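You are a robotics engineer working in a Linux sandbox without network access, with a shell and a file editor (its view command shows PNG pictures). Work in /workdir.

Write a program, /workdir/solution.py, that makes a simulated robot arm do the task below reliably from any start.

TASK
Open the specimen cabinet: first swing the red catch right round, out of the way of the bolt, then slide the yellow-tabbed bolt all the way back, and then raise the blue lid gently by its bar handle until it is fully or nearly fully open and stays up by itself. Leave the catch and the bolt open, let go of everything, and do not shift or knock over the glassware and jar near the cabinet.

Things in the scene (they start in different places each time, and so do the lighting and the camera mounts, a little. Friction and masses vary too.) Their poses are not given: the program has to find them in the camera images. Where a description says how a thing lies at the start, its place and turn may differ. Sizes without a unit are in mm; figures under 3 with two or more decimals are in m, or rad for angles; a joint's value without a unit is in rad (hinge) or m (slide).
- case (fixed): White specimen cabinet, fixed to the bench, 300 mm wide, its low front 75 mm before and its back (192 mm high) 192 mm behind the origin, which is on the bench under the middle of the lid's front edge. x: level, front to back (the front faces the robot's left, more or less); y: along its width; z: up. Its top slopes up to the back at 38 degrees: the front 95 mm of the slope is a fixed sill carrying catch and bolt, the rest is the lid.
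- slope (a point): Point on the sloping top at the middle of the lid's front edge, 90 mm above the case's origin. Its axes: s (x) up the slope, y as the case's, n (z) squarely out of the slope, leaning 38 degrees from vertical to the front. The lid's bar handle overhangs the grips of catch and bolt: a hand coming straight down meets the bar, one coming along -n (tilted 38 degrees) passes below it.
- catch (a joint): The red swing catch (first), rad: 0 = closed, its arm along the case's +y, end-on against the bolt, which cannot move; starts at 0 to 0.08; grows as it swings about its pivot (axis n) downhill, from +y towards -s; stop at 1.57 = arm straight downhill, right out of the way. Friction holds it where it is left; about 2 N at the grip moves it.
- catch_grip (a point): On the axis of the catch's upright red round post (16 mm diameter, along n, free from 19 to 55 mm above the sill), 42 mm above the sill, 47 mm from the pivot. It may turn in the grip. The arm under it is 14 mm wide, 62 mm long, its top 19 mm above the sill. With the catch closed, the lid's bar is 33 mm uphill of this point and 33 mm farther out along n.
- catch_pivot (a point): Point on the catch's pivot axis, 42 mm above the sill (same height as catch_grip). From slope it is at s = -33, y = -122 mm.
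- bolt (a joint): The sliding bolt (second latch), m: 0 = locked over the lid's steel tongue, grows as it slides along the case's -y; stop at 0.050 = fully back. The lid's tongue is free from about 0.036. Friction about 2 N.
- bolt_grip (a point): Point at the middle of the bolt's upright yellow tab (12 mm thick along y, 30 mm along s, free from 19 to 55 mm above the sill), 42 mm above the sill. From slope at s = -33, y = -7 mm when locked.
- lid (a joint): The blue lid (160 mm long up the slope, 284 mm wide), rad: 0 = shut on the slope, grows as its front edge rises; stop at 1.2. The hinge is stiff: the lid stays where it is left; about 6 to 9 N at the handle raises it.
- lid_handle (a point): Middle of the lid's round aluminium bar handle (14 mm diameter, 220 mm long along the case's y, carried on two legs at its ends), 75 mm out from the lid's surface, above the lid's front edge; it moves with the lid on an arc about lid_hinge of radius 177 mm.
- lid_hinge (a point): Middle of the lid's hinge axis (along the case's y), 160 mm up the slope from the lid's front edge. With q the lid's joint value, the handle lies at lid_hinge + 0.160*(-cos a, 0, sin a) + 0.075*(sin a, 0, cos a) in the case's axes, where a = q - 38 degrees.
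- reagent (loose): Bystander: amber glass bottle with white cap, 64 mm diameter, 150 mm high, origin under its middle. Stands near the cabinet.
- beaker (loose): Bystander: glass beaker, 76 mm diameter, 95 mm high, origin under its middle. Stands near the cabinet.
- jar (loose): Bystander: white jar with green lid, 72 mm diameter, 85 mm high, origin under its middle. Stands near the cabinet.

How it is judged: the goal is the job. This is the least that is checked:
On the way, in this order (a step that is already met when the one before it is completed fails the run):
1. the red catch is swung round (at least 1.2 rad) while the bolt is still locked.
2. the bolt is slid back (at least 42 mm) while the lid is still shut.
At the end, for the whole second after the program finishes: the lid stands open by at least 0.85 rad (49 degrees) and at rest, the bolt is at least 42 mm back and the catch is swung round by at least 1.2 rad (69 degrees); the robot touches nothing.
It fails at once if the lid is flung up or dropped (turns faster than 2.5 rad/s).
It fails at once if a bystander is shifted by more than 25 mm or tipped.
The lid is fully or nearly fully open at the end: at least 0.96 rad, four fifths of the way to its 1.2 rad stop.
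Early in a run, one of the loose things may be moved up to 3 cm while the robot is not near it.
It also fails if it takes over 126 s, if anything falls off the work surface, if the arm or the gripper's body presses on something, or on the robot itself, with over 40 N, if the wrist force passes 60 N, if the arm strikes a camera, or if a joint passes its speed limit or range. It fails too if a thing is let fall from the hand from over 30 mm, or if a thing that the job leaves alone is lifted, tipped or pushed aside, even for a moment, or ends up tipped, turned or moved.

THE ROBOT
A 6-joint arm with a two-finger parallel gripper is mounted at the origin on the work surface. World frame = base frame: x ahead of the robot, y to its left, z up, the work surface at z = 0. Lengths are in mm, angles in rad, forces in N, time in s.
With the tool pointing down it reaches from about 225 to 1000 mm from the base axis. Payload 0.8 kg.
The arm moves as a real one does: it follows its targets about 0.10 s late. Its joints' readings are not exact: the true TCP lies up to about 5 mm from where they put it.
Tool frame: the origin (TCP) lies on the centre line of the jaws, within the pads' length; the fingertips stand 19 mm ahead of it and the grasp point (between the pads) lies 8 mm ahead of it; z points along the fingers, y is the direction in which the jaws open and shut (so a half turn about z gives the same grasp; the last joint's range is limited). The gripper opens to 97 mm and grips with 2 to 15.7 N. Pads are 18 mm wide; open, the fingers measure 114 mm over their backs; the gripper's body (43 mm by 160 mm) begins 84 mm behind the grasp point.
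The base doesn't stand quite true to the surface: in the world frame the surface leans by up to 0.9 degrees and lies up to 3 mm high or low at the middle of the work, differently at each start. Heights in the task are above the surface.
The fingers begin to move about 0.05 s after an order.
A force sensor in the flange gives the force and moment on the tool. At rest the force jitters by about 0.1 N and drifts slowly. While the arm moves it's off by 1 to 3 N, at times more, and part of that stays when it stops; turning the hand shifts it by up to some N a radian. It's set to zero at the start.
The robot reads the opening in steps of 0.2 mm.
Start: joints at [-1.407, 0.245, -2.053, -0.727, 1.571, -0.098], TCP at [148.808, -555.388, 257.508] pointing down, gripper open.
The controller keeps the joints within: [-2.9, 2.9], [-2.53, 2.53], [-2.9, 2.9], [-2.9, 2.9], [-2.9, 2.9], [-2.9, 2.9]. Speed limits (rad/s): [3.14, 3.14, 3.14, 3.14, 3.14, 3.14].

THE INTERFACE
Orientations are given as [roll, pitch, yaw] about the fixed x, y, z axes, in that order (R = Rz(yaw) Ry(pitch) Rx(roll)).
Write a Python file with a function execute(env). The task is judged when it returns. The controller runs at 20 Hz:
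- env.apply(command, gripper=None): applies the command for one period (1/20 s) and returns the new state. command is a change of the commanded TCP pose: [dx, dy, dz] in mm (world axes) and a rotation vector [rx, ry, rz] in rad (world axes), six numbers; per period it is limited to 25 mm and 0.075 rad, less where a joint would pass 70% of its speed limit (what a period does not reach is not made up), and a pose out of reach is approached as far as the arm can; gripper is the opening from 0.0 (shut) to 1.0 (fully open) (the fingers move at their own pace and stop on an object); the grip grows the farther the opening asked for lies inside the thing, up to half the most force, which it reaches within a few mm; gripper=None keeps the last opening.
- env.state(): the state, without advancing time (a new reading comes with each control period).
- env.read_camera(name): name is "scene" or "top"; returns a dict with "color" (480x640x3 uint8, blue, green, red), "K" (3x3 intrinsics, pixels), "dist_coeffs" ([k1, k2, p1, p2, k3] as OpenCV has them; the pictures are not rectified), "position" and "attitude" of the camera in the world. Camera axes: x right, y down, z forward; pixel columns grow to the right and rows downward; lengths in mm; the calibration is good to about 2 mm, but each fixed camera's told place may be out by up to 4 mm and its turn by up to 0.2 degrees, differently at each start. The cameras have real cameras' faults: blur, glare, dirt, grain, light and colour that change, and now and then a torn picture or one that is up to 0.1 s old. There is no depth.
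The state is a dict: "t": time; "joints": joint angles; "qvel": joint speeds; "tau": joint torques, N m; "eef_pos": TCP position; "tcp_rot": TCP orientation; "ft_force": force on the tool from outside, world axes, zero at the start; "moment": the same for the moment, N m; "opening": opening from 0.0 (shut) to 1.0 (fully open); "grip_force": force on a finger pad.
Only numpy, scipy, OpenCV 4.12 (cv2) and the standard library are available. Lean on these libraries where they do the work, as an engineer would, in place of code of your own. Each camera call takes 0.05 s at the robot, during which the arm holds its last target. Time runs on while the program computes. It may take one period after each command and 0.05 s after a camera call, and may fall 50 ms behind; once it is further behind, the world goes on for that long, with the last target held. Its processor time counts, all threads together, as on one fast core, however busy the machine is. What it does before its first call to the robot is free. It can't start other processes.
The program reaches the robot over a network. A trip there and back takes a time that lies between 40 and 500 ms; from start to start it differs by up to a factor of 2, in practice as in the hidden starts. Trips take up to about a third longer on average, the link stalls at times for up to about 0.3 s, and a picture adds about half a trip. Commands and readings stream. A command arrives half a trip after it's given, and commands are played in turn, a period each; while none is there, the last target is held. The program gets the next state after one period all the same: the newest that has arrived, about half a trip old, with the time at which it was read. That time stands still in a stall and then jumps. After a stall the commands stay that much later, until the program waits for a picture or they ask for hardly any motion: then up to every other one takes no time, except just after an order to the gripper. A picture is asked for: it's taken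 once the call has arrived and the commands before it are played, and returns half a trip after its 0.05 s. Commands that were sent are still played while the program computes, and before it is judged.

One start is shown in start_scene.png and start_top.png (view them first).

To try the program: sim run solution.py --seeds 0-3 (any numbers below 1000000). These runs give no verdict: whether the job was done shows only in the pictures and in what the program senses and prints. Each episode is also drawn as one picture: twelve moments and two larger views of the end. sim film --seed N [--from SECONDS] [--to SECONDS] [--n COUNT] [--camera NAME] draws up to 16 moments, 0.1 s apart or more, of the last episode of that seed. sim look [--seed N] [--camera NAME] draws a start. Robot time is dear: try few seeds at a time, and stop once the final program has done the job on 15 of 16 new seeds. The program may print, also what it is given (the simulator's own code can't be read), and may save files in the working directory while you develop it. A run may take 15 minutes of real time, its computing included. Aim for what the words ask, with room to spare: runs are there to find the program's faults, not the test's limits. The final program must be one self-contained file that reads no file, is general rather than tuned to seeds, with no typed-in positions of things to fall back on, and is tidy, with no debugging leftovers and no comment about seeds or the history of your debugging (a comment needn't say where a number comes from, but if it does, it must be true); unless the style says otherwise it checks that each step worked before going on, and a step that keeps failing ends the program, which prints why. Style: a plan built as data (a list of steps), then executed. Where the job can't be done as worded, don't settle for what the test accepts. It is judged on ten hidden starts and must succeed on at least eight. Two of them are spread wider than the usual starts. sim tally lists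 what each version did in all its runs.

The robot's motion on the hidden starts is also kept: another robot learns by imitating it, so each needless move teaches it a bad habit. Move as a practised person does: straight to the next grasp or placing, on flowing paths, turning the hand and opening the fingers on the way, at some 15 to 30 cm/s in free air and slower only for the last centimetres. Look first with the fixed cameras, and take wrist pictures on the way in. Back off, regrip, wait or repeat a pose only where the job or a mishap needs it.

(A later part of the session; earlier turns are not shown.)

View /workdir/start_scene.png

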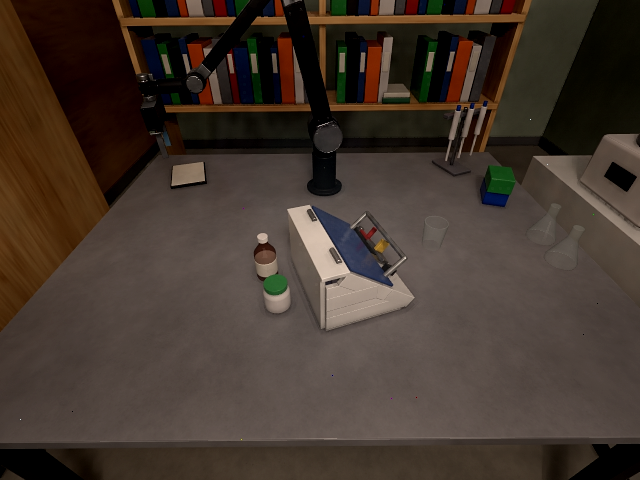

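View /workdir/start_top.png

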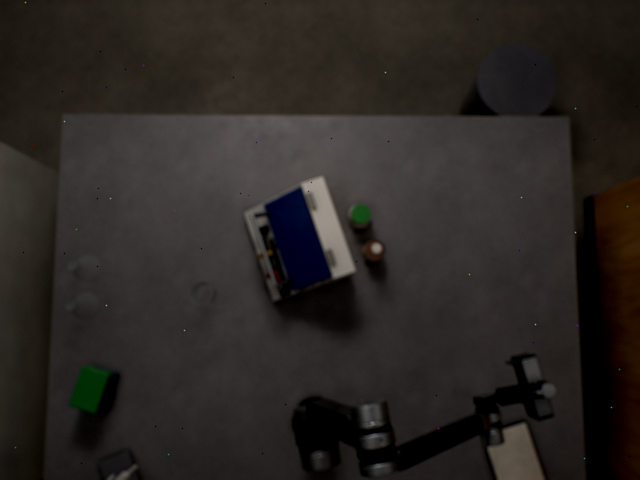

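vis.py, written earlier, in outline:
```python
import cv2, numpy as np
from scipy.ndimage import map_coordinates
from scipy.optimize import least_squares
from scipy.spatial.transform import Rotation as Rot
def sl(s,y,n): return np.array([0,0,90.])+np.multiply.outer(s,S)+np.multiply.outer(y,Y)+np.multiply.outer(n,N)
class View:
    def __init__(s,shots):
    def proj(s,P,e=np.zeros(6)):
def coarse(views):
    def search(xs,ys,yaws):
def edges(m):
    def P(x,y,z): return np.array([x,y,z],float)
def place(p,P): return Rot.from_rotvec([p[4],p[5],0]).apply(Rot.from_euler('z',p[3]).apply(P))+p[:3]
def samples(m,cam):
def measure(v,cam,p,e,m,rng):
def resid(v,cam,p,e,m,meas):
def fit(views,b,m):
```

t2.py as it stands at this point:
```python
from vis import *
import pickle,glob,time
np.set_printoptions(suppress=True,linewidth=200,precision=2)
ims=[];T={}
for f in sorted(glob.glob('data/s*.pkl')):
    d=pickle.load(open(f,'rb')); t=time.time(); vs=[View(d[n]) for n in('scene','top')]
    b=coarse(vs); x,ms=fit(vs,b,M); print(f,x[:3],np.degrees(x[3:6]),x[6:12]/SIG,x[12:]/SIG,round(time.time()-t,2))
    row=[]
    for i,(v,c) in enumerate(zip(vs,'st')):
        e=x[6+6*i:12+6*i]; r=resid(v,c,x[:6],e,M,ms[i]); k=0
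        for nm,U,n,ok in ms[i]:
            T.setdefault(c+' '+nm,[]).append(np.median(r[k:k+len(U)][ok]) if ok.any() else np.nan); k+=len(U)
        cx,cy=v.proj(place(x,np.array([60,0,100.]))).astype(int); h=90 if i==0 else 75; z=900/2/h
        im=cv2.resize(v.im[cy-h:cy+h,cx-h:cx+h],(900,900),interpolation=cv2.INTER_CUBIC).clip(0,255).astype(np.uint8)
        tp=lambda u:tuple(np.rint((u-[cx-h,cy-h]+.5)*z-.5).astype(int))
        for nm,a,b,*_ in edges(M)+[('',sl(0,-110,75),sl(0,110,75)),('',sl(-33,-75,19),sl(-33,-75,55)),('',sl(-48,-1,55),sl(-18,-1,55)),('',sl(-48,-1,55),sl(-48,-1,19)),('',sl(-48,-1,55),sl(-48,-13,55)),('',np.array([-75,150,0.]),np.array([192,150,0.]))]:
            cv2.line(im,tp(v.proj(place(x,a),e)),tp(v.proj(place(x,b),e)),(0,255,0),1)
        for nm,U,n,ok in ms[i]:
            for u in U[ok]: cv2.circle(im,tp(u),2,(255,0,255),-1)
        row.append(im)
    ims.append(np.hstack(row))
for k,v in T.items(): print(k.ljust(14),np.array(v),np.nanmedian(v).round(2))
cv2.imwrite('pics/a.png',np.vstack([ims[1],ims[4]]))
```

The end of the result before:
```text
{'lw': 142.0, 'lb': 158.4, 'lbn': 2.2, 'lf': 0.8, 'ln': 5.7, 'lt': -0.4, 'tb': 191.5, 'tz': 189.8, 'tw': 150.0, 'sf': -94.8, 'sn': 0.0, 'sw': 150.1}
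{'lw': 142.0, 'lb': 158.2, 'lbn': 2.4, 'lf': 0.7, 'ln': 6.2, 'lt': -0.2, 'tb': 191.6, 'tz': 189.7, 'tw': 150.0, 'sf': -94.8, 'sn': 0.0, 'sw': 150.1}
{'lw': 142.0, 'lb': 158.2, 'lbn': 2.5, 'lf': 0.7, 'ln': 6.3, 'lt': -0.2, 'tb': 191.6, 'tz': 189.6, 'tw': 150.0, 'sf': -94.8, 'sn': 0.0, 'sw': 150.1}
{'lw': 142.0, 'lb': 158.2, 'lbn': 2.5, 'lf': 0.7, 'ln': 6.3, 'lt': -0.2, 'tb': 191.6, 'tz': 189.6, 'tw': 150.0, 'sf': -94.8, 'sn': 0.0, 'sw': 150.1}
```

```bash
cd /workdir; sed -i "s/^M=dict.*/M=dict(lw=142,lb=158.2,lbn=2.5,lf=0.5,ln=6,lt=0,tb=191.6,tz=189.7,tw=150,sf=-95,sn=0,sw=150)/" vis.py; sed -i 's/ims\[1\],ims\[4\]/ims[7],ims[10]/' t2.py; python3 t2.py
```

View /workdir/pics/a.png

```text
data/s00.pkl [666.28 -14.25   3.06] [-104.07    0.07    0.11] [ 0.55  0.33 -1.48 -0.95  0.12 -0.03] [-0.55 -0.33  0.36 -0.62  0.48  0.1 ] 0.35
data/s01.pkl [629.47  -6.23  -2.73] [-82.77  -0.26   0.49] [-0.33  0.98  0.26  0.12  0.52 -0.1 ] [ 0.33 -0.98  0.74  0.8   1.25  0.21] 0.35
data/s02.pkl [695.98  21.07  -0.36] [-103.26    0.14   -0.15] [ 0.64 -0.25 -0.02 -0.25 -0.09 -0.21] [-0.64  0.25  0.15 -0.94 -0.07  0.03] 0.37
data/s03.pkl [604.91 -65.59  -1.7 ] [-82.4   -0.23  -0.45] [ 0.25 -0.27  0.12  0.28 -0.1   0.08] [-0.25  0.27  0.51 -0.2  -0.52 -0.11] 0.33
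data/s04.pkl [ 683.2  -111.93    2.17] [-114.4    -0.27    0.51] [-0.23  0.05 -1.01 -0.64  0.06  0.19] [ 0.23 -0.05  0.21  0.46 -0.32 -0.08] 0.4
data/s05.pkl [565.5  -19.58  -0.88] [-97.39   0.23   0.2 ] [-0.08  0.26 -0.34 -0.24  0.21  0.25] [ 0.08 -0.26  0.67  0.29  0.33 -0.18] 0.31
data/s06.pkl [ 627.64 -138.48    0.78] [-97.2   -0.16   0.47] [-0.27 -0.08 -0.26 -0.36 -0.17  0.05] [ 0.27  0.08 -0.03  0.34 -0.36  0.08] 0.38
data/s07.pkl [613.97 138.35   2.44] [-89.45   0.43   0.02] [ 0.24 -0.23 -0.53 -0.52 -0.36 -0.2 ] [-0.24  0.23 -0.36 -0.55  0.09  0.25] 0.41
data/s08.pkl [580.32  -5.45  -1.02] [-91.89  -0.55   0.27] [-0.34  0.    0.1   0.02 -0.05 -0.04] [ 0.34 -0.    0.28  0.54 -0.32  0.1 ] 0.4
data/s09.pkl [ 572.84 -148.35    0.98] [-96.1   -0.16   0.25] [ 0.41  0.05  0.03 -0.33  0.16 -0.24] [-0.41 -0.05 -0.39 -0.68  0.2   0.03] 0.4
data/s10.pkl [595.91 -34.61  -0.43] [-104.85    0.02    0.35] [-0.09 -0.05 -0.24 -0.19 -0.07  0.15] [ 0.09  0.05  0.4   0.32 -0.2  -0.07] 0.32
data/s11.pkl [580.29 -58.12   0.43] [-110.99   -0.06   -0.16] [-0.37  0.21  0.44  0.41 -0.02  0.05] [ 0.37 -0.21 -0.6   0.34  0.13  0.12] 0.36
s lid_back     [-0.05 -0.02  0.25 -0.1  -0.19 -0.06 -0.15 -0.09  0.03  0.26 -0.05 -0.13] -0.05
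s lid_far      [-0.12 -0.33  0.02  0.03 -0.19 -0.14 -0.27 -0.35 -0.12 -0.13 -0.01 -0.1 ] -0.12
s lid_near     [-0.09 -0.04  0.25  0.32 -0.2  -0.01 -0.17  0.36  0.07  0.06 -0.19 -0.18] -0.03
s top_back     [-0.05  0.02 -0.1  -0.01  0.08 -0.    0.1   0.04 -0.04 -0.15  0.02  0.14] 0.01
s top_far      [-0.11  0.08  0.16  0.47  0.05  0.22 -0.21  0.17   nan -0.12 -0.12  0.16] 0.08
s top_near     [ 0.15 -0.02 -0.22  0.02  0.07 -0.    0.04 -0.07 -0.35  0.01  0.2   0.37] 0.01
s sill_front   [-0.12  0.07  0.19 -0.01 -0.12 -0.07 -0.   -0.03  0.04  0.23 -0.07 -0.01] -0.01
s sill_near    [ 0.07 -0.05 -0.18 -0.71  0.04 -0.02 -0.01 -0.84 -0.11 -0.13  0.17  0.03] -0.03
t lid_back     [-0.16 -0.06 -0.44 -0.19 -0.25 -0.17 -0.47 -0.28 -0.36  0.37 -0.15  1.54] -0.18
t lid_front    [-0.8  -0.78 -0.93 -0.62 -1.27 -0.65 -0.76 -0.1  -1.96  0.05 -0.31 -1.08] -0.77
t lid_front2   [ 0.34  0.39  0.07  0.18 -0.25  0.27 -0.31  0.77   nan  0.68  0.18 -0.02] 0.18
t lid_far      [ 0.28  0.36  0.2   0.17 -1.69  0.39 -1.09 -1.46 -0.87  1.05  0.17 -0.72] 0.17
t lid_near     [ 0.28  0.33  0.48  0.31 -1.24  0.7  -1.73  0.06 -2.01  0.58  0.09 -0.75] 0.19
t top_back     [ 0.07  0.12  0.07  0.09  0.16  0.06  0.19 -0.02  0.19 -1.33  0.07 -1.54] 0.07
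t top_far      [ 0.39  0.45  0.3   0.18  0.32  0.18 -1.48  0.3   0.27 -0.76 -0.47 -1.76] 0.23
t top_near     [ 0.01 -0.14  0.18 -0.23  0.2   0.19 -0.19  0.1   0.09 -1.01 -0.05 -0.34] -0.02
t sill_front   [ 0.01  0.06 -0.12  0.13  0.46  0.04  0.43 -0.41  0.24 -0.21  0.1   0.07] 0.07
t sill_near    [-0.05  0.15 -0.32  0.14 -0.02 -0.05  0.46 -0.49  0.41 -0.56  0.21  0.06] 0.02
t sill_far     [-0.11 -0.18  0.35  0.71 -0.08  0.19  0.18  0.35  0.33 -1.29  0.19  0.28] 0.19
```

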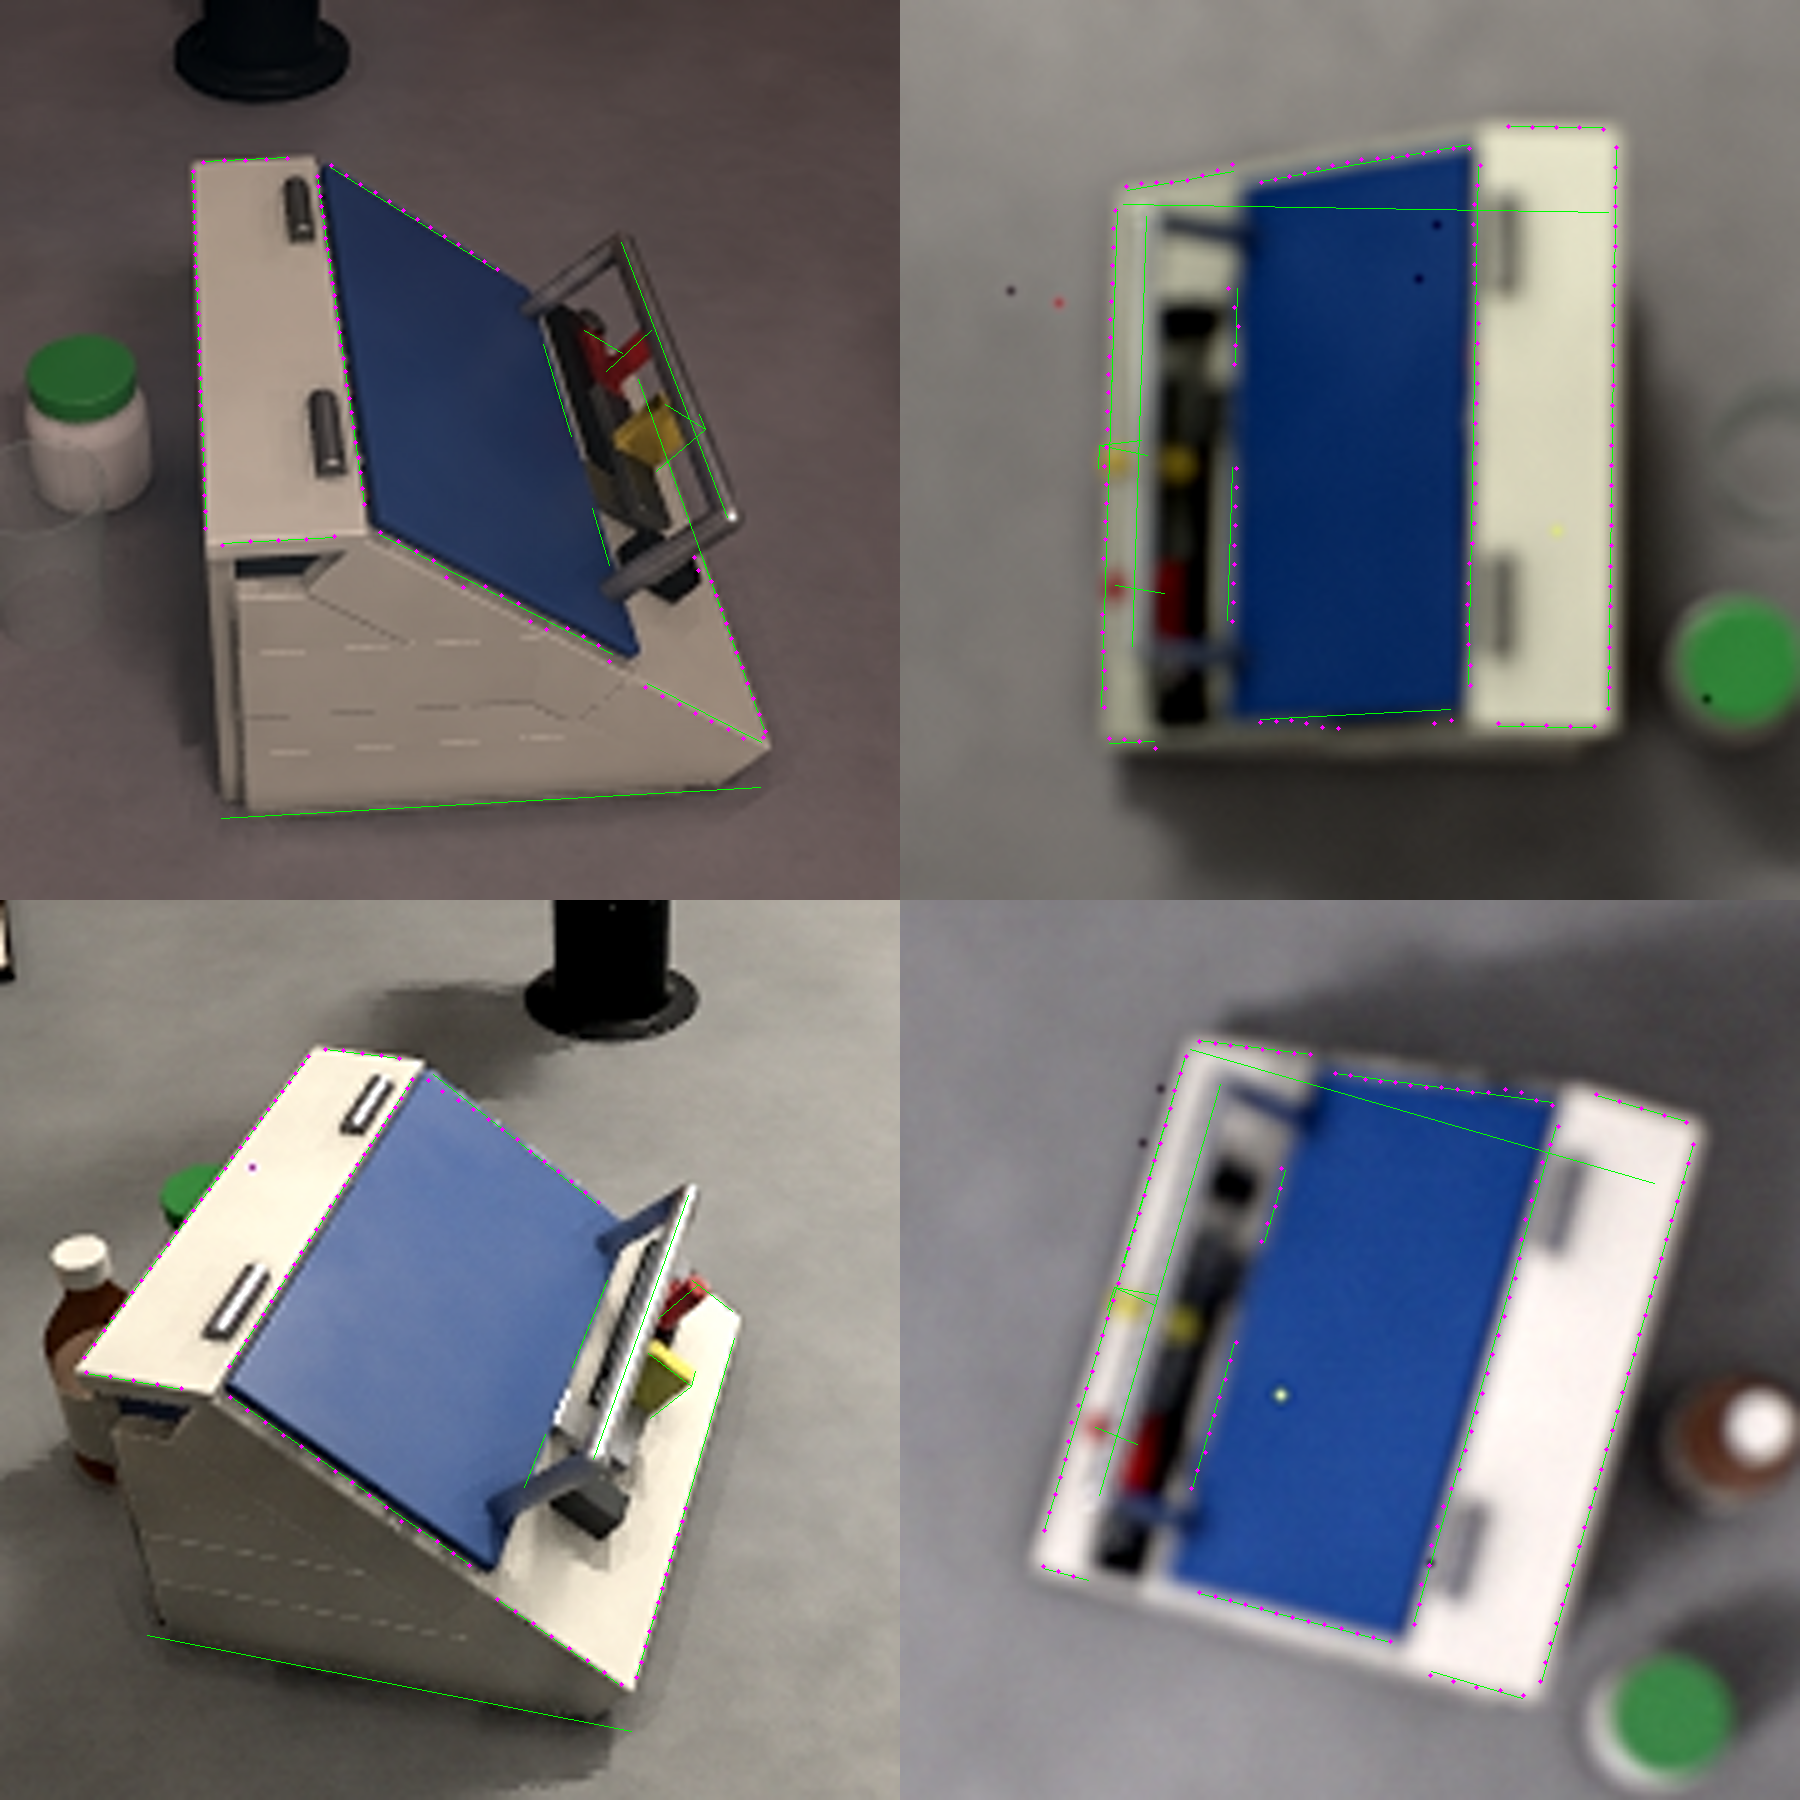

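```bash
cd /workdir; cat > exp1.py <<'E'
import sys; sys.path.insert(0,'/workdir')
exec(open('/workdir/vis.py').read())
import pickle
from scipy.ndimage import convolve1d
def execute(env):
    shots={n:[env.read_camera(n)] for n in('scene','top')}
    vs=[View(shots[n]) for n in('scene','top')]
    x,_=fit(vs,coarse(vs),M); print(x[:6])
    Rc=Rot.from_rotvec([x[4],x[5],0])*Rot.from_euler('z',x[3])
    st=env.state(); log=[]; pics=[]
    cur=dict(p=np.array(st['eef_pos']),R=Rot.from_euler('xyz',st['tcp_rot']))
    def send(p,R,g,tag):
        s=env.apply(np.r_[p-cur['p'],(R*cur['R'].inv()).as_rotvec()],g); cur['p']=p; cur['R']=R
        log.append((tag,p,R.as_rotvec(),g,s)); return s
    RY=Rc*Rot.from_matrix(np.c_[S,-Y,-N]); RS=Rot.from_rotvec(Rc.apply(N)*np.pi/2)*RY
    def W(P): return place(x,P)-8*Rc.apply(-N)
    def move(way,g,tag):
        R0=cur['R']; K=[np.r_[cur['p'],0,0,0]]; T=[0]
        for p,R,v in way:
            k=np.r_[p,(R*R0.inv()).as_rotvec()]; d=k-K[-1]
            T.append(T[-1]+max(np.linalg.norm(d[:3])/v,np.linalg.norm(d[3:])/1.2)); K.append(k)
        K=np.array(K); t=np.arange(-.15,T[-1]+.2,.05)
        Q=np.array([np.interp(t,T,c) for c in K.T]).T; w=np.hanning(9)[1:-1]
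        for q in convolve1d(Q,w/w.sum(),axis=0,mode='nearest'): send(q[:3],Rot.from_rotvec(q[3:])*R0,g,tag)
    def wait(n,g,tag):
        for _ in range(n): send(cur['p'],cur['R'],g,tag)
    def pic(): pics.append({n:env.read_camera(n) for n in('scene','top')})
    o=44/97
    move([(W(np.array([-40,-120,270.])),RY,270),(W(sl(-40,-75,150)),RY,220),(W(sl(-33,-75,85)),RY,160),(W(sl(-33,-75,40)),RY,70)],o,'app1')
    wait(20,o,'w'); pic(); wait(30,0,'grip1')
    move([(W(sl(-33-47*np.sin(a),-122+47*np.cos(a),40)),RY,50) for a in np.linspace(.1,1.57,15)],0,'swing')
    wait(20,0,'w'); wait(15,o,'rel1')
    move([(W(sl(-80,-122,85)),RY,120),(W(sl(-33,-7,85)),RY,180),(W(sl(-33,-7,40)),RY,70)],o,'app2')
    wait(20,o,'w'); wait(30,0,'grip2')
    move([(W(sl(-33,-57,40)),RY,50)],0,'slide')
    wait(20,0,'w'); wait(15,o,'rel2')
    move([(W(sl(-36,-57,110)),RY,120),(W(sl(0,0,115)),RS,180),(W(sl(0,0,66)),RS,70)],o,'app3')
    wait(20,o,'w'); wait(30,0,'grip3')
    def bar(q): return sl(160-160*np.cos(q)+75*np.sin(q),0,160*np.sin(q)+75*np.cos(q)-9)
    move([(W(bar(q)),RS,70) for q in np.linspace(.05,1.14,22)],0,'lift')
    wait(20,0,'w'); wait(15,o,'rel3')
    move([(W(bar(1.14)+60*N),RS,120)],o,'out'); wait(10,o,'w'); pic()
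    pickle.dump(dict(log=log,x=x,pics=pics,shots=shots),open('/workdir/log.pkl','wb'))
E
sim run exp1.py --seeds 1
cat > show.py <<'E'
import pickle,sys,numpy as np
from vis import *
np.set_printoptions(suppress=True,linewidth=220,precision=1,floatmode='fixed')
d=pickle.load(open(sys.argv[1],'rb')); x=d['x']
Rc=(Rot.from_rotvec([x[4],x[5],0])*Rot.from_euler('z',x[3])).as_matrix(); B=Rc@np.c_[S,Y,N]; o=place(x,sl(0,0,0))
for i,(tag,p,r,g,s) in enumerate(d['log']):
    if i%3==0: print(i,tag.ljust(6),'%.2f'%s['t'],(p-o)@B-[0,0,8],(s['eef_pos']-o)@B-[0,0,8],'F',s['ft_force']@B,'op %.1f gf %.1f'%(s['opening']*97,s['grip_force']),np.array2string(s['joints'],precision=2) if i%15==0 else '')
E
python3 show.py log.pkl
```

```text
seed 1: ran (34.83 s, 0.38 s of it while the program computed)
  peaks (forces smoothed over 0.04 s; joint_speed as a share of its limit): {'wrist_N': 31.45, 'joint_speed': 0.4}
  printed:
    [ 6.29447876e+02 -6.22664704e+00 -2.68865446e+00 -1.44472245e+00
     -4.42966050e-03  8.59252398e-03]
seed 1 drawn, picture: /workdir/pics/film_13_1.png
1 run
0 app1   1.25 [ 482.3 -548.2 -178.1] [ 482.3 -548.2 -178.1] F [0.2 0.0 0.0] op 97.1 gf 0.0 [-1.41  0.25 -2.05 -0.73  1.57 -0.10]
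3 app1   1.33 [ 477.7 -543.4 -174.2] [ 482.3 -548.2 -178.1] F [-0.1 -0.1  0.1] op 97.1 gf 0.0 
6 app1   1.55 [ 458.3 -522.8 -157.6] [ 482.3 -548.2 -178.1] F [0.2 0.1 0.0] op 97.1 gf 0.0 
9 app1   1.71 [ 434.4 -497.3 -137.2] [ 482.3 -548.2 -178.1] F [-0.2 -0.1 -0.1] op 84.4 gf 0.0 
12 app1   1.81 [ 410.4 -471.9 -116.7] [ 482.3 -545.4 -176.2] F [ 0.4 -1.1  0.7] op 70.0 gf 0.0 
15 app1   2.02 [ 386.5 -446.4  -96.2] [ 455.1 -516.7 -153.3] F [-0.7 -0.7 -0.1] op 45.3 gf 0.0 [-1.35  0.18 -2.16 -0.82  1.57 -0.02]
18 app1   2.14 [ 362.5 -421.0  -75.7] [ 435.2 -495.2 -135.8] F [-2.2  0.2  1.7] op 44.1 gf 0.0 
21 app1   2.31 [ 338.6 -395.6  -55.3] [ 408.7 -466.5 -112.9] F [0.6 1.1 1.8] op 43.9 gf 0.0 
24 app1   2.47 [ 314.6 -370.1  -34.8] [ 383.5 -439.4  -91.2] F [ 0.5 -0.2  0.8] op 43.9 gf 0.0 
27 app1   2.59 [ 290.7 -344.7  -14.3] [ 363.5 -418.0  -74.1] F [-1.5  0.0  2.5] op 43.9 gf 0.0 
30 app1   2.73 [ 266.8 -319.2    6.2] [ 340.9 -393.8  -54.7] F [ 0.8 -0.9  2.4] op 43.9 gf 0.0 [-0.98  0.00 -2.46 -1.11  1.47  0.37]
33 app1   2.92 [ 242.8 -293.8   26.7] [ 311.5 -362.4  -29.6] F [ 0.0 -1.4  1.5] op 43.9 gf 0.0 
36 app1   3.06 [ 218.9 -268.3   47.1] [ 288.8 -338.1  -10.2] F [-0.2 -1.2  1.5] op 43.9 gf 0.0 
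39 app1   3.18 [ 194.9 -242.9   67.6] [ 268.8 -316.7    6.9] F [-0.7 -0.7  2.3] op 43.9 gf 0.0 
42 app1   3.37 [ 171.0 -217.4   88.1] [ 239.6 -286.7   33.9] F [-1.0 -1.7  2.9] op 43.9 gf 0.0 
45 app1   3.52 [ 147.0 -192.0  108.6] [ 214.8 -264.6   53.3] F [-0.8 -3.1  3.9] op 43.9 gf 0.0 [-0.38 -0.02 -2.52 -1.16  1.19  0.98]
48 app1   3.64 [ 123.1 -166.5  129.0] [ 195.5 -243.7   70.0] F [-1.8  0.5  1.8] op 43.9 gf 0.0 
51 app1   3.76 [  99.1 -141.2  149.4] [ 177.0 -223.9   85.8] F [-2.2  0.3  3.5] op 43.9 gf 0.0 
54 app1   3.96 [  73.2 -119.8  162.6] [ 145.3 -189.9  113.0] F [-3.0 -2.0  2.6] op 43.9 gf 0.0 
57 app1   4.12 [  43.4 -106.5  161.5] [ 119.0 -161.6  135.7] F [-0.9 -1.2  4.5] op 43.9 gf 0.0 
60 app1   4.25 [ 12.8 -94.9 157.3] [  99.1 -140.5  152.2] F [-0.9 -1.0  3.9] op 43.9 gf 0.0 [ 0.11  0.13 -2.28 -0.84  0.93  1.55]
63 app1   4.42 [-17.5 -83.5 152.9] [  69.9 -117.6  164.8] F [-0.6 -0.3  5.5] op 43.9 gf 0.0 
66 app1   4.57 [-36.4 -76.0 141.7] [  39.6 -105.7  161.9] F [-1.1  0.5  5.5] op 43.9 gf 0.0 
69 app1   4.72 [-36.7 -75.0 119.6] [  7.8 -93.7 157.0] F [-0.9 -0.3  5.6] op 43.9 gf 0.0 
72 app1   4.86 [-34.3 -75.0  96.3] [-17.8 -83.7 152.5] F [-2.5  0.1  5.9] op 43.9 gf 0.0 
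75 app1   5.02 [-33.1 -75.0  79.6] [-34.3 -75.4 140.3] F [-1.3 -1.0  6.1] op 43.9 gf 0.0 [ 0.30  0.41 -2.15 -0.85  0.91  1.79]
78 app1   5.16 [-33.0 -75.0  68.7] [-35.1 -71.5 122.6] F [-0.9 -1.2  5.4] op 43.9 gf 0.0 
81 app1   5.31 [-33.0 -75.0  58.2] [-33.3 -71.7 103.0] F [-2.0 -1.0  5.9] op 43.9 gf 0.0 
84 app1   5.47 [-33.0 -75.0  47.8] [-32.3 -71.8  85.5] F [-2.0 -0.8  5.4] op 43.9 gf 0.0 
87 app1   5.60 [-33.0 -75.0  41.0] [-32.1 -72.5  74.0] F [-3.1 -1.2  5.8] op 43.9 gf 0.0 
90 app1   5.77 [-33.0 -75.0  40.0] [-32.2 -73.9  59.6] F [-2.2 -0.7  5.5] op 43.9 gf 0.0 [ 0.21  0.56 -2.21 -1.12  0.91  1.67]
93 w      5.89 [-33.0 -75.0  40.0] [-32.2 -74.5  49.8] F [-2.6 -0.9  5.3] op 43.9 gf 0.0 
96 w      6.05 [-33.0 -75.0  40.0] [-32.4 -75.1  41.3] F [-1.3 -0.0  5.5] op 43.9 gf 0.0 
99 w      6.22 [-33.0 -75.0  40.0] [-32.2 -75.0  40.1] F [-2.2 -0.9  5.6] op 43.9 gf 0.0 
102 w      6.37 [-33.0 -75.0  40.0] [-32.2 -74.9  40.1] F [-2.2 -1.1  5.3] op 43.9 gf 0.0 
105 w      6.51 [-33.0 -75.0  40.0] [-32.2 -74.9  40.1] F [-2.2 -0.7  5.6] op 43.9 gf 0.0 [ 0.18  0.60 -2.21 -1.18  0.90  1.65]
108 w      6.67 [-33.0 -75.0  40.0] [-32.2 -74.9  40.1] F [-2.0 -1.0  5.8] op 43.9 gf 0.0 
111 grip1  7.82 [-33.0 -75.0  40.0] [-32.1 -74.9  40.1] F [-2.2 -1.0  5.7] op 43.9 gf 0.0 
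114 grip1  7.92 [-33.0 -75.0  40.0] [-32.1 -74.9  40.1] F [-2.4 -1.1  5.5] op 43.9 gf 0.0 
117 grip1  8.10 [-33.0 -75.0  40.0] [-32.1 -74.9  40.1] F [-2.2 -1.0  5.6] op 43.9 gf 0.0 
120 grip1  8.25 [-33.0 -75.0  40.0] [-32.1 -74.9  40.1] F [-2.2 -1.0  5.4] op 27.8 gf 0.0 [ 0.18  0.60 -2.21 -1.18  0.90  1.65]
123 grip1  8.39 [-33.0 -75.0  40.0] [-31.7 -73.9  40.6] F [-3.3 14.7 -5.1] op 16.9 gf 7.7 
126 grip1  8.55 [-33.0 -75.0  40.0] [-31.6 -73.9  40.6] F [-3.7 15.0 -5.0] op 16.9 gf 7.8 
129 grip1  8.72 [-33.0 -75.0  40.0] [-31.6 -73.9  40.6] F [-3.8 15.0 -5.2] op 16.9 gf 7.8 
132 grip1  8.86 [-33.0 -75.0  40.0] [-31.6 -73.9  40.6] F [-3.7 14.7 -5.3] op 16.9 gf 7.8 
135 grip1  9.01 [-33.0 -75.0  40.0] [-31.6 -73.9  40.6] F [-3.6 14.7 -5.2] op 16.9 gf 7.8 [ 0.18  0.60 -2.21 -1.19  0.90  1.65]
138 grip1  9.14 [-33.0 -75.0  40.0] [-31.6 -73.9  40.6] F [-3.7 15.0 -5.1] op 16.9 gf 7.8 
141 swing  9.29 [-33.0 -75.0  40.0] [-31.6 -73.9  40.6] F [-3.9 14.6 -4.9] op 16.9 gf 7.8 
144 swing  9.42 [-34.4 -75.1  40.0] [-31.6 -73.9  40.6] F [-3.6 14.8 -5.1] op 16.9 gf 7.8 
147 swing  9.62 [-40.4 -75.8  40.0] [-31.6 -73.9  40.6] F [-3.7 14.9 -5.1] op 16.9 gf 7.8 
150 swing  9.77 [-47.7 -77.5  40.0] [-31.6 -73.9  40.6] F [-3.5 15.0 -5.1] op 16.9 gf 7.8 [ 0.18  0.60 -2.21 -1.19  0.90  1.65]
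153 swing  9.83 [-54.6 -80.4  40.0] [-31.6 -73.9  40.6] F [-3.6 14.9 -5.1] op 16.9 gf 7.8 
156 swing  10.04 [-60.9 -84.4  40.0] [-35.4 -74.0  40.4] F [-0.2 15.9  1.4] op 17.1 gf 7.8 
159 swing  10.22 [-66.5 -89.3  40.0] [-43.4 -74.9  40.5] F [-2.1 15.6 -2.3] op 16.9 gf 7.8 
162 swing  10.34 [-71.3 -95.1  40.0] [-48.2 -75.6  40.6] F [-3.4 14.9 -3.9] op 15.9 gf 7.8 
165 swing  10.53 [ -75.1 -101.5   40.0] [-55.7 -79.6  40.7] F [-6.2 15.0 -3.9] op 18.6 gf 7.8 [ 0.22  0.62 -2.22 -1.20  0.91  1.69]
168 swing  10.62 [ -77.8 -108.5   40.0] [-60.3 -83.0  40.8] F [-8.3 16.3 -4.7] op 20.9 gf 8.0 
171 swing  10.81 [ -79.4 -115.7   40.0] [-68.0 -90.2  40.9] F [-12.4  15.0  -3.0] op 25.1 gf 8.8 
174 swing  10.94 [ -79.9 -121.0   40.0] [-72.8 -96.2  41.0] F [-15.0  15.6  -1.8] op 28.2 gf 9.6 
177 swing  11.10 [ -80.0 -122.0   40.0] [ -78.0 -103.8   41.0] F [-19.8  14.8  -0.1] op 30.3 gf 11.1 
180 w      11.26 [ -80.0 -122.0   40.0] [ -84.6 -111.9   41.1] F [-31.4  15.6   6.5] op 18.6 gf 15.6 [ 0.26  0.63 -2.29 -1.24  0.94  1.73]
183 w      11.41 [ -80.0 -122.0   40.0] [ -87.9 -119.7   40.4] F [-24.7   3.9  19.4] op 8.8 gf 13.8 
186 w      11.55 [ -80.0 -122.0   40.0] [ -87.9 -120.3   40.5] F [-24.5   7.0  16.3] op 8.6 gf 14.0 
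189 w      11.71 [ -80.0 -122.0   40.0] [ -87.9 -120.3   40.5] F [-24.5   6.9  16.1] op 8.6 gf 14.0 
192 w      11.86 [ -80.0 -122.0   40.0] [ -87.9 -120.3   40.6] F [-24.5   6.8  16.2] op 8.6 gf 14.0 
195 w      11.99 [ -80.0 -122.0   40.0] [ -87.9 -120.3   40.5] F [-24.1   7.0  16.1] op 8.6 gf 14.0 [ 0.27  0.63 -2.31 -1.25  0.94  1.74]
198 rel1   12.17 [ -80.0 -122.0   40.0] [ -87.9 -120.3   40.5] F [-24.4   6.6  16.0] op 8.6 gf 14.0 
201 rel1   12.32 [ -80.0 -122.0   40.0] [ -87.9 -120.3   40.5] F [-24.5   6.7  16.2] op 8.6 gf 14.0 
204 rel1   12.47 [ -80.0 -122.0   40.0] [ -87.9 -120.4   40.5] F [-24.1   6.0  16.5] op 8.8 gf 12.0 
207 rel1   12.62 [ -80.0 -122.0   40.0] [ -82.5 -122.8   38.6] F [-2.2 -0.2  5.7] op 25.9 gf 0.0 
210 rel1   12.76 [ -80.0 -122.0   40.0] [ -81.1 -122.9   38.6] F [-1.9 -1.3  6.0] op 42.2 gf 0.0 [ 0.26  0.62 -2.31 -1.25  0.91  1.74]
213 app2   12.91 [ -80.0 -122.0   40.0] [ -79.8 -122.4   39.6] F [-2.3 -0.1  5.0] op 43.9 gf 0.0 
216 app2   13.07 [ -80.0 -122.0   43.4] [ -79.3 -122.3   40.0] F [-1.8 -0.3  5.2] op 43.9 gf 0.0 
219 app2   13.22 [ -80.0 -122.0   58.0] [ -79.2 -122.3   40.1] F [-1.5 -0.3  5.2] op 43.9 gf 0.0 
222 app2   13.34 [ -79.6 -121.0   75.3] [ -79.1 -122.4   40.1] F [-2.0 -0.3  5.4] op 43.9 gf 0.0 
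225 app2   13.43 [ -74.5 -108.5   84.3] [ -78.7 -122.9   40.6] F [-2.2 -0.5  5.3] op 43.9 gf 0.0 [ 0.26  0.62 -2.31 -1.24  0.91  1.75]
228 app2   13.65 [-64.7 -84.5  85.0] [ -77.2 -126.9   55.1] F [-2.3  0.4  4.4] op 43.9 gf 0.0 
231 app2   13.82 [-54.5 -59.5  85.0] [ -75.5 -123.5   74.6] F [-3.0 -0.1  4.2] op 43.9 gf 0.0 
234 app2   13.96 [-44.2 -34.5  85.0] [ -71.8 -109.5   83.1] F [-3.1 -1.5  6.4] op 43.9 gf 0.0 
237 app2   14.12 [-35.6 -13.4  83.4] [-61.0 -82.4  88.9] F [-2.0 -0.2  5.2] op 43.9 gf 0.0 
240 app2   14.25 [-33.0  -7.1  75.5] [-52.2 -61.0  89.3] F [ 0.1 -1.3  6.2] op 43.9 gf 0.0 [ 0.26  0.54 -2.15 -1.01  0.91  1.74]
243 app2   14.37 [-33.0  -7.0  65.1] [-44.6 -42.3  89.3] F [-1.8 -1.4  5.9] op 43.9 gf 0.0 
246 app2   14.53 [-33.0  -7.0  54.6] [-34.7 -18.3  88.6] F [-2.6 -1.0  6.0] op 43.9 gf 0.0 
249 app2   14.69 [-33.0  -7.0  44.7] [-31.7  -8.5  78.5] F [-1.6 -0.1  5.4] op 43.9 gf 0.0 
252 app2   14.81 [-33.0  -7.0  40.2] [-31.7  -6.6  69.6] F [-2.2 -0.4  5.1] op 43.9 gf 0.0 
255 w      15.01 [-33.0  -7.0  40.0] [-31.3  -4.4  55.7] F [-0.7 -0.7  5.3] op 43.9 gf 0.0 [ 0.19  0.63 -2.03 -1.04  0.90  1.66]
258 w      15.17 [-33.0  -7.0  40.0] [-32.0  -6.2  44.4] F [-2.0 -0.7  4.9] op 43.9 gf 0.0 
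261 w      15.31 [-33.0  -7.0  40.0] [-32.2  -6.8  40.2] F [-2.6 -0.6  5.1] op 43.9 gf 0.0 
264 w      15.44 [-33.0  -7.0  40.0] [-32.1  -6.8  40.2] F [-1.8 -0.3  5.6] op 43.9 gf 0.0 
267 w      15.59 [-33.0  -7.0  40.0] [-32.2  -6.9  40.1] F [-2.1 -0.6  5.1] op 43.9 gf 0.0 
270 w      15.75 [-33.0  -7.0  40.0] [-32.2  -7.0  40.1] F [-2.3 -0.9  5.2] op 43.9 gf 0.0 [ 0.18  0.66 -2.04 -1.08  0.90  1.64]
273 w      15.90 [-33.0  -7.0  40.0] [-32.2  -7.0  40.1] F [-2.1 -0.6  5.2] op 43.9 gf 0.0 
276 grip2  16.07 [-33.0  -7.0  40.0] [-32.2  -7.0  40.1] F [-2.2 -0.7  5.2] op 43.9 gf 0.0 
279 grip2  16.18 [-33.0  -7.0  40.0] [-32.2  -7.0  40.0] F [-2.2 -0.7  5.3] op 43.9 gf 0.0 
282 grip2  16.33 [-33.0  -7.0  40.0] [-32.2  -7.0  40.0] F [-2.1 -0.8  5.3] op 43.0 gf 0.0 
285 grip2  16.51 [-33.0  -7.0  40.0] [-32.2  -7.0  40.0] F [-2.0 -0.9  5.1] op 20.7 gf 0.0 [ 0.18  0.66 -2.04 -1.08  0.90  1.64]
288 grip2  16.66 [-33.0  -7.0  40.0] [-32.2  -6.9  40.1] F [-2.5  0.1  4.8] op 12.1 gf 7.8 
291 grip2  16.82 [-33.0  -7.0  40.0] [-32.2  -6.9  40.1] F [-2.1 -0.4  4.9] op 12.1 gf 7.8 
294 grip2  16.96 [-33.0  -7.0  40.0] [-32.2  -6.9  40.1] F [-2.2  0.0  4.5] op 12.1 gf 7.8 
297 grip2  17.12 [-33.0  -7.0  40.0] [-32.2  -6.9  40.1] F [-2.3 -0.2  4.9] op 12.1 gf 7.8 
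300 grip2  17.26 [-33.0  -7.0  40.0] [-32.2  -6.9  40.1] F [-2.2 -0.3  4.6] op 12.1 gf 7.8 [ 0.18  0.66 -2.04 -1.08  0.90  1.64]
303 grip2  17.38 [-33.0  -7.0  40.0] [-32.2  -6.9  40.1] F [-2.6 -0.0  4.8] op 12.1 gf 7.8 
306 slide  17.48 [-33.0  -7.1  40.0] [-32.2  -6.9  40.1] F [-2.4 -0.1  4.8] op 12.1 gf 7.8 
309 slide  17.67 [-33.0 -10.0  40.0] [-32.2  -6.9  40.1] F [-2.3 -0.2  4.8] op 12.1 gf 7.8 
312 slide  17.78 [-33.0 -17.0  40.0] [-32.2  -6.9  40.1] F [-2.4  0.1  4.8] op 12.1 gf 7.8 
315 slide  18.01 [-33.0 -24.5  40.0] [-32.2  -7.1  40.1] F [-2.3  1.2  6.9] op 12.1 gf 7.8 [ 0.18  0.66 -2.04 -1.08  0.90  1.64]
318 slide  18.16 [-33.0 -32.0  40.0] [-32.2 -10.0  40.0] F [-2.2  2.1 16.0] op 12.1 gf 7.9 
321 slide  18.32 [-33.0 -39.5  40.0] [-32.1 -17.5  40.0] F [-5.6  2.5 17.5] op 12.1 gf 7.9 
324 slide  18.46 [-33.0 -47.0  40.0] [-32.1 -24.6  40.0] F [-4.7  1.6 17.4] op 12.1 gf 7.8 
327 slide  18.58 [-33.0 -54.0  40.0] [-32.2 -30.9  40.0] F [-5.6  1.9 17.5] op 12.1 gf 7.8 
330 slide  18.72 [-33.0 -56.9  40.0] [-32.2 -37.5  40.0] F [-4.7  2.0 16.9] op 12.1 gf 7.8 [ 0.18  0.63 -2.12 -1.13  0.90  1.64]
333 w      18.89 [-33.0 -57.0  40.0] [-32.2 -46.3  40.0] F [-4.8  1.4 18.3] op 12.1 gf 7.8 
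336 w      19.04 [-33.0 -57.0  40.0] [-32.2 -52.6  40.0] F [-5.3  1.5 17.5] op 12.1 gf 7.8 
339 w      19.20 [-33.0 -57.0  40.0] [-32.2 -54.8  40.0] F [-5.2  1.5 18.3] op 12.1 gf 7.8 
342 w      19.37 [-33.0 -57.0  40.0] [-32.2 -54.8  40.0] F [-5.1  1.5 18.0] op 12.1 gf 7.8 
345 w      19.50 [-33.0 -57.0  40.0] [-32.2 -54.8  40.0] F [-5.2  1.4 18.3] op 12.1 gf 7.8 [ 0.18  0.61 -2.17 -1.16  0.90  1.64]
348 w      19.68 [-33.0 -57.0  40.0] [-32.2 -54.8  40.0] F [-5.3  1.5 18.3] op 12.1 gf 7.8 
351 w      19.81 [-33.0 -57.0  40.0] [-32.2 -54.8  40.0] F [-5.0  1.5 18.1] op 12.1 gf 7.8 
354 rel2   19.93 [-33.0 -57.0  40.0] [-32.2 -54.8  40.0] F [-5.5  1.6 17.8] op 12.1 gf 7.8 
357 rel2   20.07 [-33.0 -57.0  40.0] [-32.2 -54.8  40.0] F [-5.1  1.4 18.2] op 12.1 gf 7.8 
360 rel2   20.25 [-33.0 -57.0  40.0] [-32.4 -56.7  38.8] F [-1.5 -0.1  4.3] op 18.0 gf 0.0 [ 0.18  0.61 -2.17 -1.16  0.90  1.64]
363 rel2   20.39 [-33.0 -57.0  40.0] [-32.9 -58.1  38.1] F [-2.0  0.1  5.3] op 37.8 gf 0.0 
366 rel2   20.55 [-33.0 -57.0  40.0] [-32.7 -58.2  38.3] F [-1.8 -0.1  5.1] op 43.7 gf 0.0 
369 app3   20.73 [-33.1 -57.0  41.2] [-32.1 -57.9  39.2] F [-1.1 -0.7  5.2] op 43.9 gf 0.0 
372 app3   20.87 [-33.5 -57.0  52.2] [-31.9 -57.9  39.4] F [-1.2 -0.6  4.9] op 43.9 gf 0.0 
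375 app3   20.93 [-34.3 -57.0  70.0] [-31.9 -57.9  39.5] F [-1.3 -0.6  5.0] op 43.9 gf 0.0 [ 0.18  0.61 -2.17 -1.16  0.90  1.64]
378 app3   21.14 [-35.1 -57.0  88.0] [-32.0 -58.8  41.2] F [-2.4 -0.4  3.9] op 43.9 gf 0.0 
381 app3   21.32 [-35.3 -56.3 104.1] [-33.6 -61.7  56.5] F [-2.0 -0.7  4.5] op 43.9 gf 0.0 
384 app3   21.43 [-32.8 -51.9 110.3] [-34.0 -61.5  68.0] F [-1.6 -0.4  4.9] op 43.9 gf 0.0 
387 app3   21.60 [-28.7 -45.4 111.0] [-34.8 -61.3  88.9] F [-1.4 -2.0  4.5] op 43.9 gf 0.0 
390 app3   21.73 [-24.6 -38.9 111.6] [-34.6 -60.2 102.0] F [-0.1 -0.4  5.9] op 43.9 gf 0.0 [ 0.25  0.49 -2.14 -0.94  0.91  1.71]
393 app3   21.92 [-20.4 -32.3 112.2] [-32.1 -54.7 109.7] F [-2.3 -1.0  5.1] op 43.9 gf 0.0 
396 app3   22.02 [-16.3 -25.8 112.7] [-31.0 -50.8 112.0] F [-3.6  0.2  5.0] op 43.9 gf 0.0 
399 app3   22.21 [-12.2 -19.3 113.3] [-25.8 -42.2 115.2] F [-4.3  2.9  5.3] op 43.9 gf 0.0 
402 app3   22.37 [ -8.1 -12.8 113.9] [-20.5 -35.1 117.4] F [-5.4  2.0  5.4] op 43.9 gf 0.0 
405 app3   22.52 [ -3.9  -6.2 114.4] [-16.1 -28.4 118.6] F [-5.6  2.9  5.1] op 43.9 gf 0.0 [ 0.24  0.49 -2.06 -0.89  0.91  0.83]
408 app3   22.65 [ -0.7  -1.1 112.6] [-12.5 -22.7 119.1] F [-6.2  2.8  5.5] op 43.9 gf 0.0 
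411 app3   22.73 [  0.0  -0.0 104.0] [-10.3 -19.0 119.5] F [-7.2  3.7  4.2] op 43.9 gf 0.0 
414 app3   22.97 [ 0.0  0.0 93.5] [ -4.0  -8.9 120.4] F [-10.4   3.9   6.0] op 43.9 gf 0.0 
417 app3   23.12 [ 0.0  0.0 83.0] [ -1.2  -4.5 117.7] F [-11.9   2.8   4.4] op 43.9 gf 0.0 
420 app3   23.27 [ 0.0 -0.0 72.7] [  0.3  -1.2 109.5] F [-11.7   3.2   5.8] op 43.9 gf 0.0 [ 0.20  0.52 -2.00 -0.89  0.91  0.09]
423 app3   23.38 [ 0.0 -0.0 66.6] [  1.1   1.3 100.7] F [-10.8   2.9   5.4] op 43.9 gf 0.0 
426 w      23.56 [ 0.0  0.0 66.0] [ 1.1  1.1 84.3] F [-11.9   2.8   5.3] op 43.9 gf 0.0 
429 w      23.72 [ 0.0  0.0 66.0] [ 0.9  0.3 72.2] F [-11.0   2.5   4.9] op 43.9 gf 0.0 
432 w      23.82 [ 0.0  0.0 66.0] [ 0.7 -0.1 67.2] F [-10.6   4.3   4.7] op 43.9 gf 0.0 
435 w      24.02 [ 0.0  0.0 66.0] [ 0.9  0.1 66.1] F [-11.8   3.5   5.4] op 43.9 gf 0.0 [ 0.16  0.59 -2.02 -1.00  0.90  0.04]
438 w      24.15 [ 0.0  0.0 66.0] [ 0.9  0.1 66.1] F [-11.6   3.5   5.2] op 43.9 gf 0.0 
441 w      24.28 [ 0.0  0.0 66.0] [ 0.9  0.1 66.1] F [-11.5   3.3   5.4] op 43.9 gf 0.0 
444 w      24.47 [ 0.0  0.0 66.0] [ 0.9  0.1 66.1] F [-11.5   3.2   5.5] op 43.9 gf 0.0 
447 grip3  24.62 [ 0.0  0.0 66.0] [ 0.9  0.1 66.1] F [-11.6   3.4   5.3] op 43.9 gf 0.0 
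450 grip3  24.74 [ 0.0  0.0 66.0] [ 0.9  0.1 66.1] F [-11.4   3.6   5.4] op 43.9 gf 0.0 [ 0.16  0.59 -2.02 -1.00  0.90  0.04]
453 grip3  24.83 [ 0.0  0.0 66.0] [ 0.9  0.1 66.1] F [-11.6   3.3   5.4] op 43.9 gf 0.0 
456 grip3  25.05 [ 0.0  0.0 66.0] [ 2.5  0.2 66.0] F [-2.7 -0.2  5.1] op 23.0 gf 3.5 
459 grip3  25.20 [ 0.0  0.0 66.0] [ 5.7  0.3 65.7] F [ 4.0 -8.4 16.5] op 16.5 gf 7.8 
462 grip3  25.37 [ 0.0  0.0 66.0] [ 5.7  0.3 65.7] F [ 3.8 -8.5 16.4] op 16.5 gf 7.8 
465 grip3  25.51 [ 0.0  0.0 66.0] [ 5.7  0.3 65.7] F [ 3.5 -8.0 16.7] op 16.5 gf 7.8 [ 0.16  0.59 -2.02 -1.00  0.89  0.04]
468 grip3  25.65 [ 0.0  0.0 66.0] [ 5.7  0.3 65.7] F [ 3.6 -8.2 16.5] op 16.5 gf 7.8 
471 grip3  25.80 [ 0.0  0.0 66.0] [ 5.7  0.3 65.7] F [ 3.7 -8.3 16.6] op 16.5 gf 7.8 
474 grip3  25.97 [ 0.0  0.0 66.0] [ 5.7  0.3 65.7] F [ 3.6 -8.3 16.7] op 16.5 gf 7.8 
477 lift   26.11 [ 0.1  0.0 66.1] [ 5.7  0.3 65.7] F [ 3.8 -8.4 16.5] op 16.5 gf 7.8 
480 lift   26.27 [ 1.9  0.0 69.7] [ 5.7  0.3 65.7] F [ 3.8 -8.3 16.5] op 16.5 gf 7.8 [ 0.16  0.59 -2.02 -1.00  0.89  0.04]
483 lift   26.42 [ 6.5  0.0 78.4] [ 5.7  0.3 65.7] F [ 3.7 -8.5 16.4] op 16.5 gf 7.8 
486 lift   26.52 [12.0 -0.0 87.3] [ 5.7  0.3 65.7] F [ 3.5 -8.4 16.6] op 16.5 gf 7.8 
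489 lift   26.72 [18.0  0.0 96.0] [ 7.0 -0.4 66.4] F [-1.3 13.9 -5.2] op 13.8 gf 7.7 
492 lift   26.80 [ 24.5   0.0 104.2] [ 7.3 -2.0 68.3] F [-5.5 14.2 -5.5] op 13.8 gf 7.9 
495 lift   27.00 [ 31.4   0.0 112.1] [12.5 -2.6 78.7] F [-13.6  14.9  -1.4] op 13.8 gf 7.9 [ 0.16  0.55 -2.01 -0.94  0.90  0.05]
498 lift   27.09 [ 38.8  -0.0 119.5] [15.5 -2.8 84.0] F [-14.8  14.0  -1.3] op 13.8 gf 7.9 
501 lift   27.32 [ 46.7  -0.0 126.4] [22.8 -2.9 95.6] F [-16.5  14.2   0.1] op 13.8 gf 7.9 
504 lift   27.45 [ 54.9   0.0 132.9] [ 27.7  -2.9 102.5] F [-19.2  13.9   0.3] op 13.8 gf 7.9 
507 lift   27.62 [ 63.5   0.0 138.9] [ 34.7  -2.9 111.4] F [-17.2  13.5   1.1] op 13.8 gf 7.9 
510 lift   27.74 [ 72.5   0.0 144.4] [ 40.3  -3.0 117.8] F [-13.7  12.4  -2.7] op 13.8 gf 7.9 [ 0.16  0.46 -1.98 -0.83  0.91  0.05]
513 lift   27.91 [ 81.8   0.0 149.3] [ 48.0  -3.0 125.6] F [-16.9  12.1  -0.6] op 13.8 gf 7.9 
516 lift   28.07 [ 91.3  -0.0 153.7] [ 55.7  -3.0 132.5] F [-18.4  11.9   1.9] op 13.8 gf 7.9 
519 lift   28.18 [101.1  -0.0 157.5] [ 61.1  -3.0 137.0] F [-20.3  10.4   4.0] op 13.8 gf 7.9 
522 lift   28.35 [111.1   0.0 160.7] [ 70.2  -3.0 143.7] F [-21.7   9.4   7.2] op 13.8 gf 7.9 
525 lift   28.48 [121.2  -0.0 163.3] [ 77.4  -2.9 148.4] F [-23.4   7.0  11.0] op 13.8 gf 7.9 [ 0.14  0.39 -1.95 -0.74  0.92  0.01]
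528 lift   28.67 [131.5  -0.0 165.3] [ 87.6  -2.9 154.3] F [-25.3   3.0  15.4] op 14.0 gf 7.9 
531 lift   28.81 [142.0   0.0 166.7] [ 95.8  -2.8 158.4] F [-26.8   0.4  20.7] op 14.0 gf 7.8 
534 lift   28.97 [152.4  -0.0 167.4] [106.7  -2.4 161.5] F [-24.3   0.7  18.5] op 14.0 gf 8.0 
537 lift   29.09 [159.9   0.0 167.7] [115.8  -2.1 163.2] F [-23.8   0.8  17.6] op 14.0 gf 7.8 
540 lift   29.26 [161.3  -0.0 167.7] [128.0  -1.7 165.0] F [-22.8   0.1  18.5] op 13.8 gf 7.8 [ 0.10  0.33 -1.92 -0.69  0.92 -0.05]
543 w      29.39 [161.3  -0.0 167.7] [138.0  -1.4 165.8] F [-21.8   0.3  18.7] op 13.8 gf 7.8 
546 w      29.56 [161.3  -0.0 167.7] [148.1  -1.1 166.2] F [-19.9   1.3  18.4] op 13.8 gf 7.8 
549 w      29.72 [161.3  -0.0 167.7] [150.7  -1.1 166.3] F [-19.5   0.3  18.5] op 13.8 gf 7.8 
552 w      29.87 [161.3  -0.0 167.7] [150.8  -1.1 166.3] F [-19.5   0.1  18.4] op 13.8 gf 7.8 
555 w      29.95 [161.3  -0.0 167.7] [150.8  -1.1 166.3] F [-19.8   0.4  18.2] op 13.8 gf 7.8 [ 0.07  0.31 -1.91 -0.69  0.92 -0.09]
558 w      30.16 [161.3  -0.0 167.7] [150.8  -1.1 166.3] F [-19.7   0.2  18.1] op 13.8 gf 7.8 
561 rel3   30.23 [161.3  -0.0 167.7] [150.8  -1.1 166.3] F [-19.7   0.2  18.3] op 13.8 gf 7.8 
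564 rel3   30.45 [161.3  -0.0 167.7] [150.8  -1.1 166.3] F [-19.8   0.2  18.1] op 13.8 gf 7.8 
567 rel3   30.62 [161.3  -0.0 167.7] [150.8  -1.1 166.2] F [-18.7   2.9  13.1] op 14.0 gf 3.9 
570 rel3   30.76 [161.3  -0.0 167.7] [155.6  -2.1 163.4] F [-12.2   3.1   4.9] op 29.9 gf 0.0 [ 0.06  0.31 -1.91 -0.68  0.91 -0.09]
573 rel3   30.90 [161.3  -0.0 167.7] [158.8  -1.4 163.8] F [-11.2   3.2   5.0] op 43.0 gf 0.0 
576 out    31.06 [161.3  -0.0 167.7] [161.4  -0.5 166.2] F [-11.7   3.0   4.9] op 43.9 gf 0.0 
579 out    31.22 [161.3  -0.0 171.1] [162.2  -0.3 167.2] F [-11.6   3.1   5.4] op 43.9 gf 0.0 
582 out    31.31 [161.3   0.0 185.7] [162.4  -0.2 167.4] F [-11.3   3.0   4.8] op 43.9 gf 0.0 
585 out    31.47 [161.3   0.0 203.7] [162.6  -0.2 167.6] F [-11.3   3.0   5.0] op 43.9 gf 0.0 [ 0.06  0.31 -1.90 -0.68  0.91 -0.09]
588 out    31.65 [161.3   0.0 220.5] [165.3  -0.4 172.4] F [-11.4   3.3   5.2] op 43.9 gf 0.0 
591 out    31.80 [161.3  -0.0 227.5] [163.8  -0.8 181.9] F [-11.2   3.0   4.9] op 43.9 gf 0.0 
594 w      31.96 [161.3   0.0 227.7] [163.9  -0.3 202.1] F [-11.7   3.2   5.2] op 43.9 gf 0.0 
597 w      32.12 [161.3   0.0 227.7] [164.1  -0.0 220.1] F [-11.8   3.6   4.3] op 43.9 gf 0.0 
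600 w      32.21 [161.3   0.0 227.7] [163.9   0.2 226.3] F [-11.1   2.6   5.3] op 43.9 gf 0.0 [ 0.12  0.25 -1.82 -0.51  0.90 -0.01]
```

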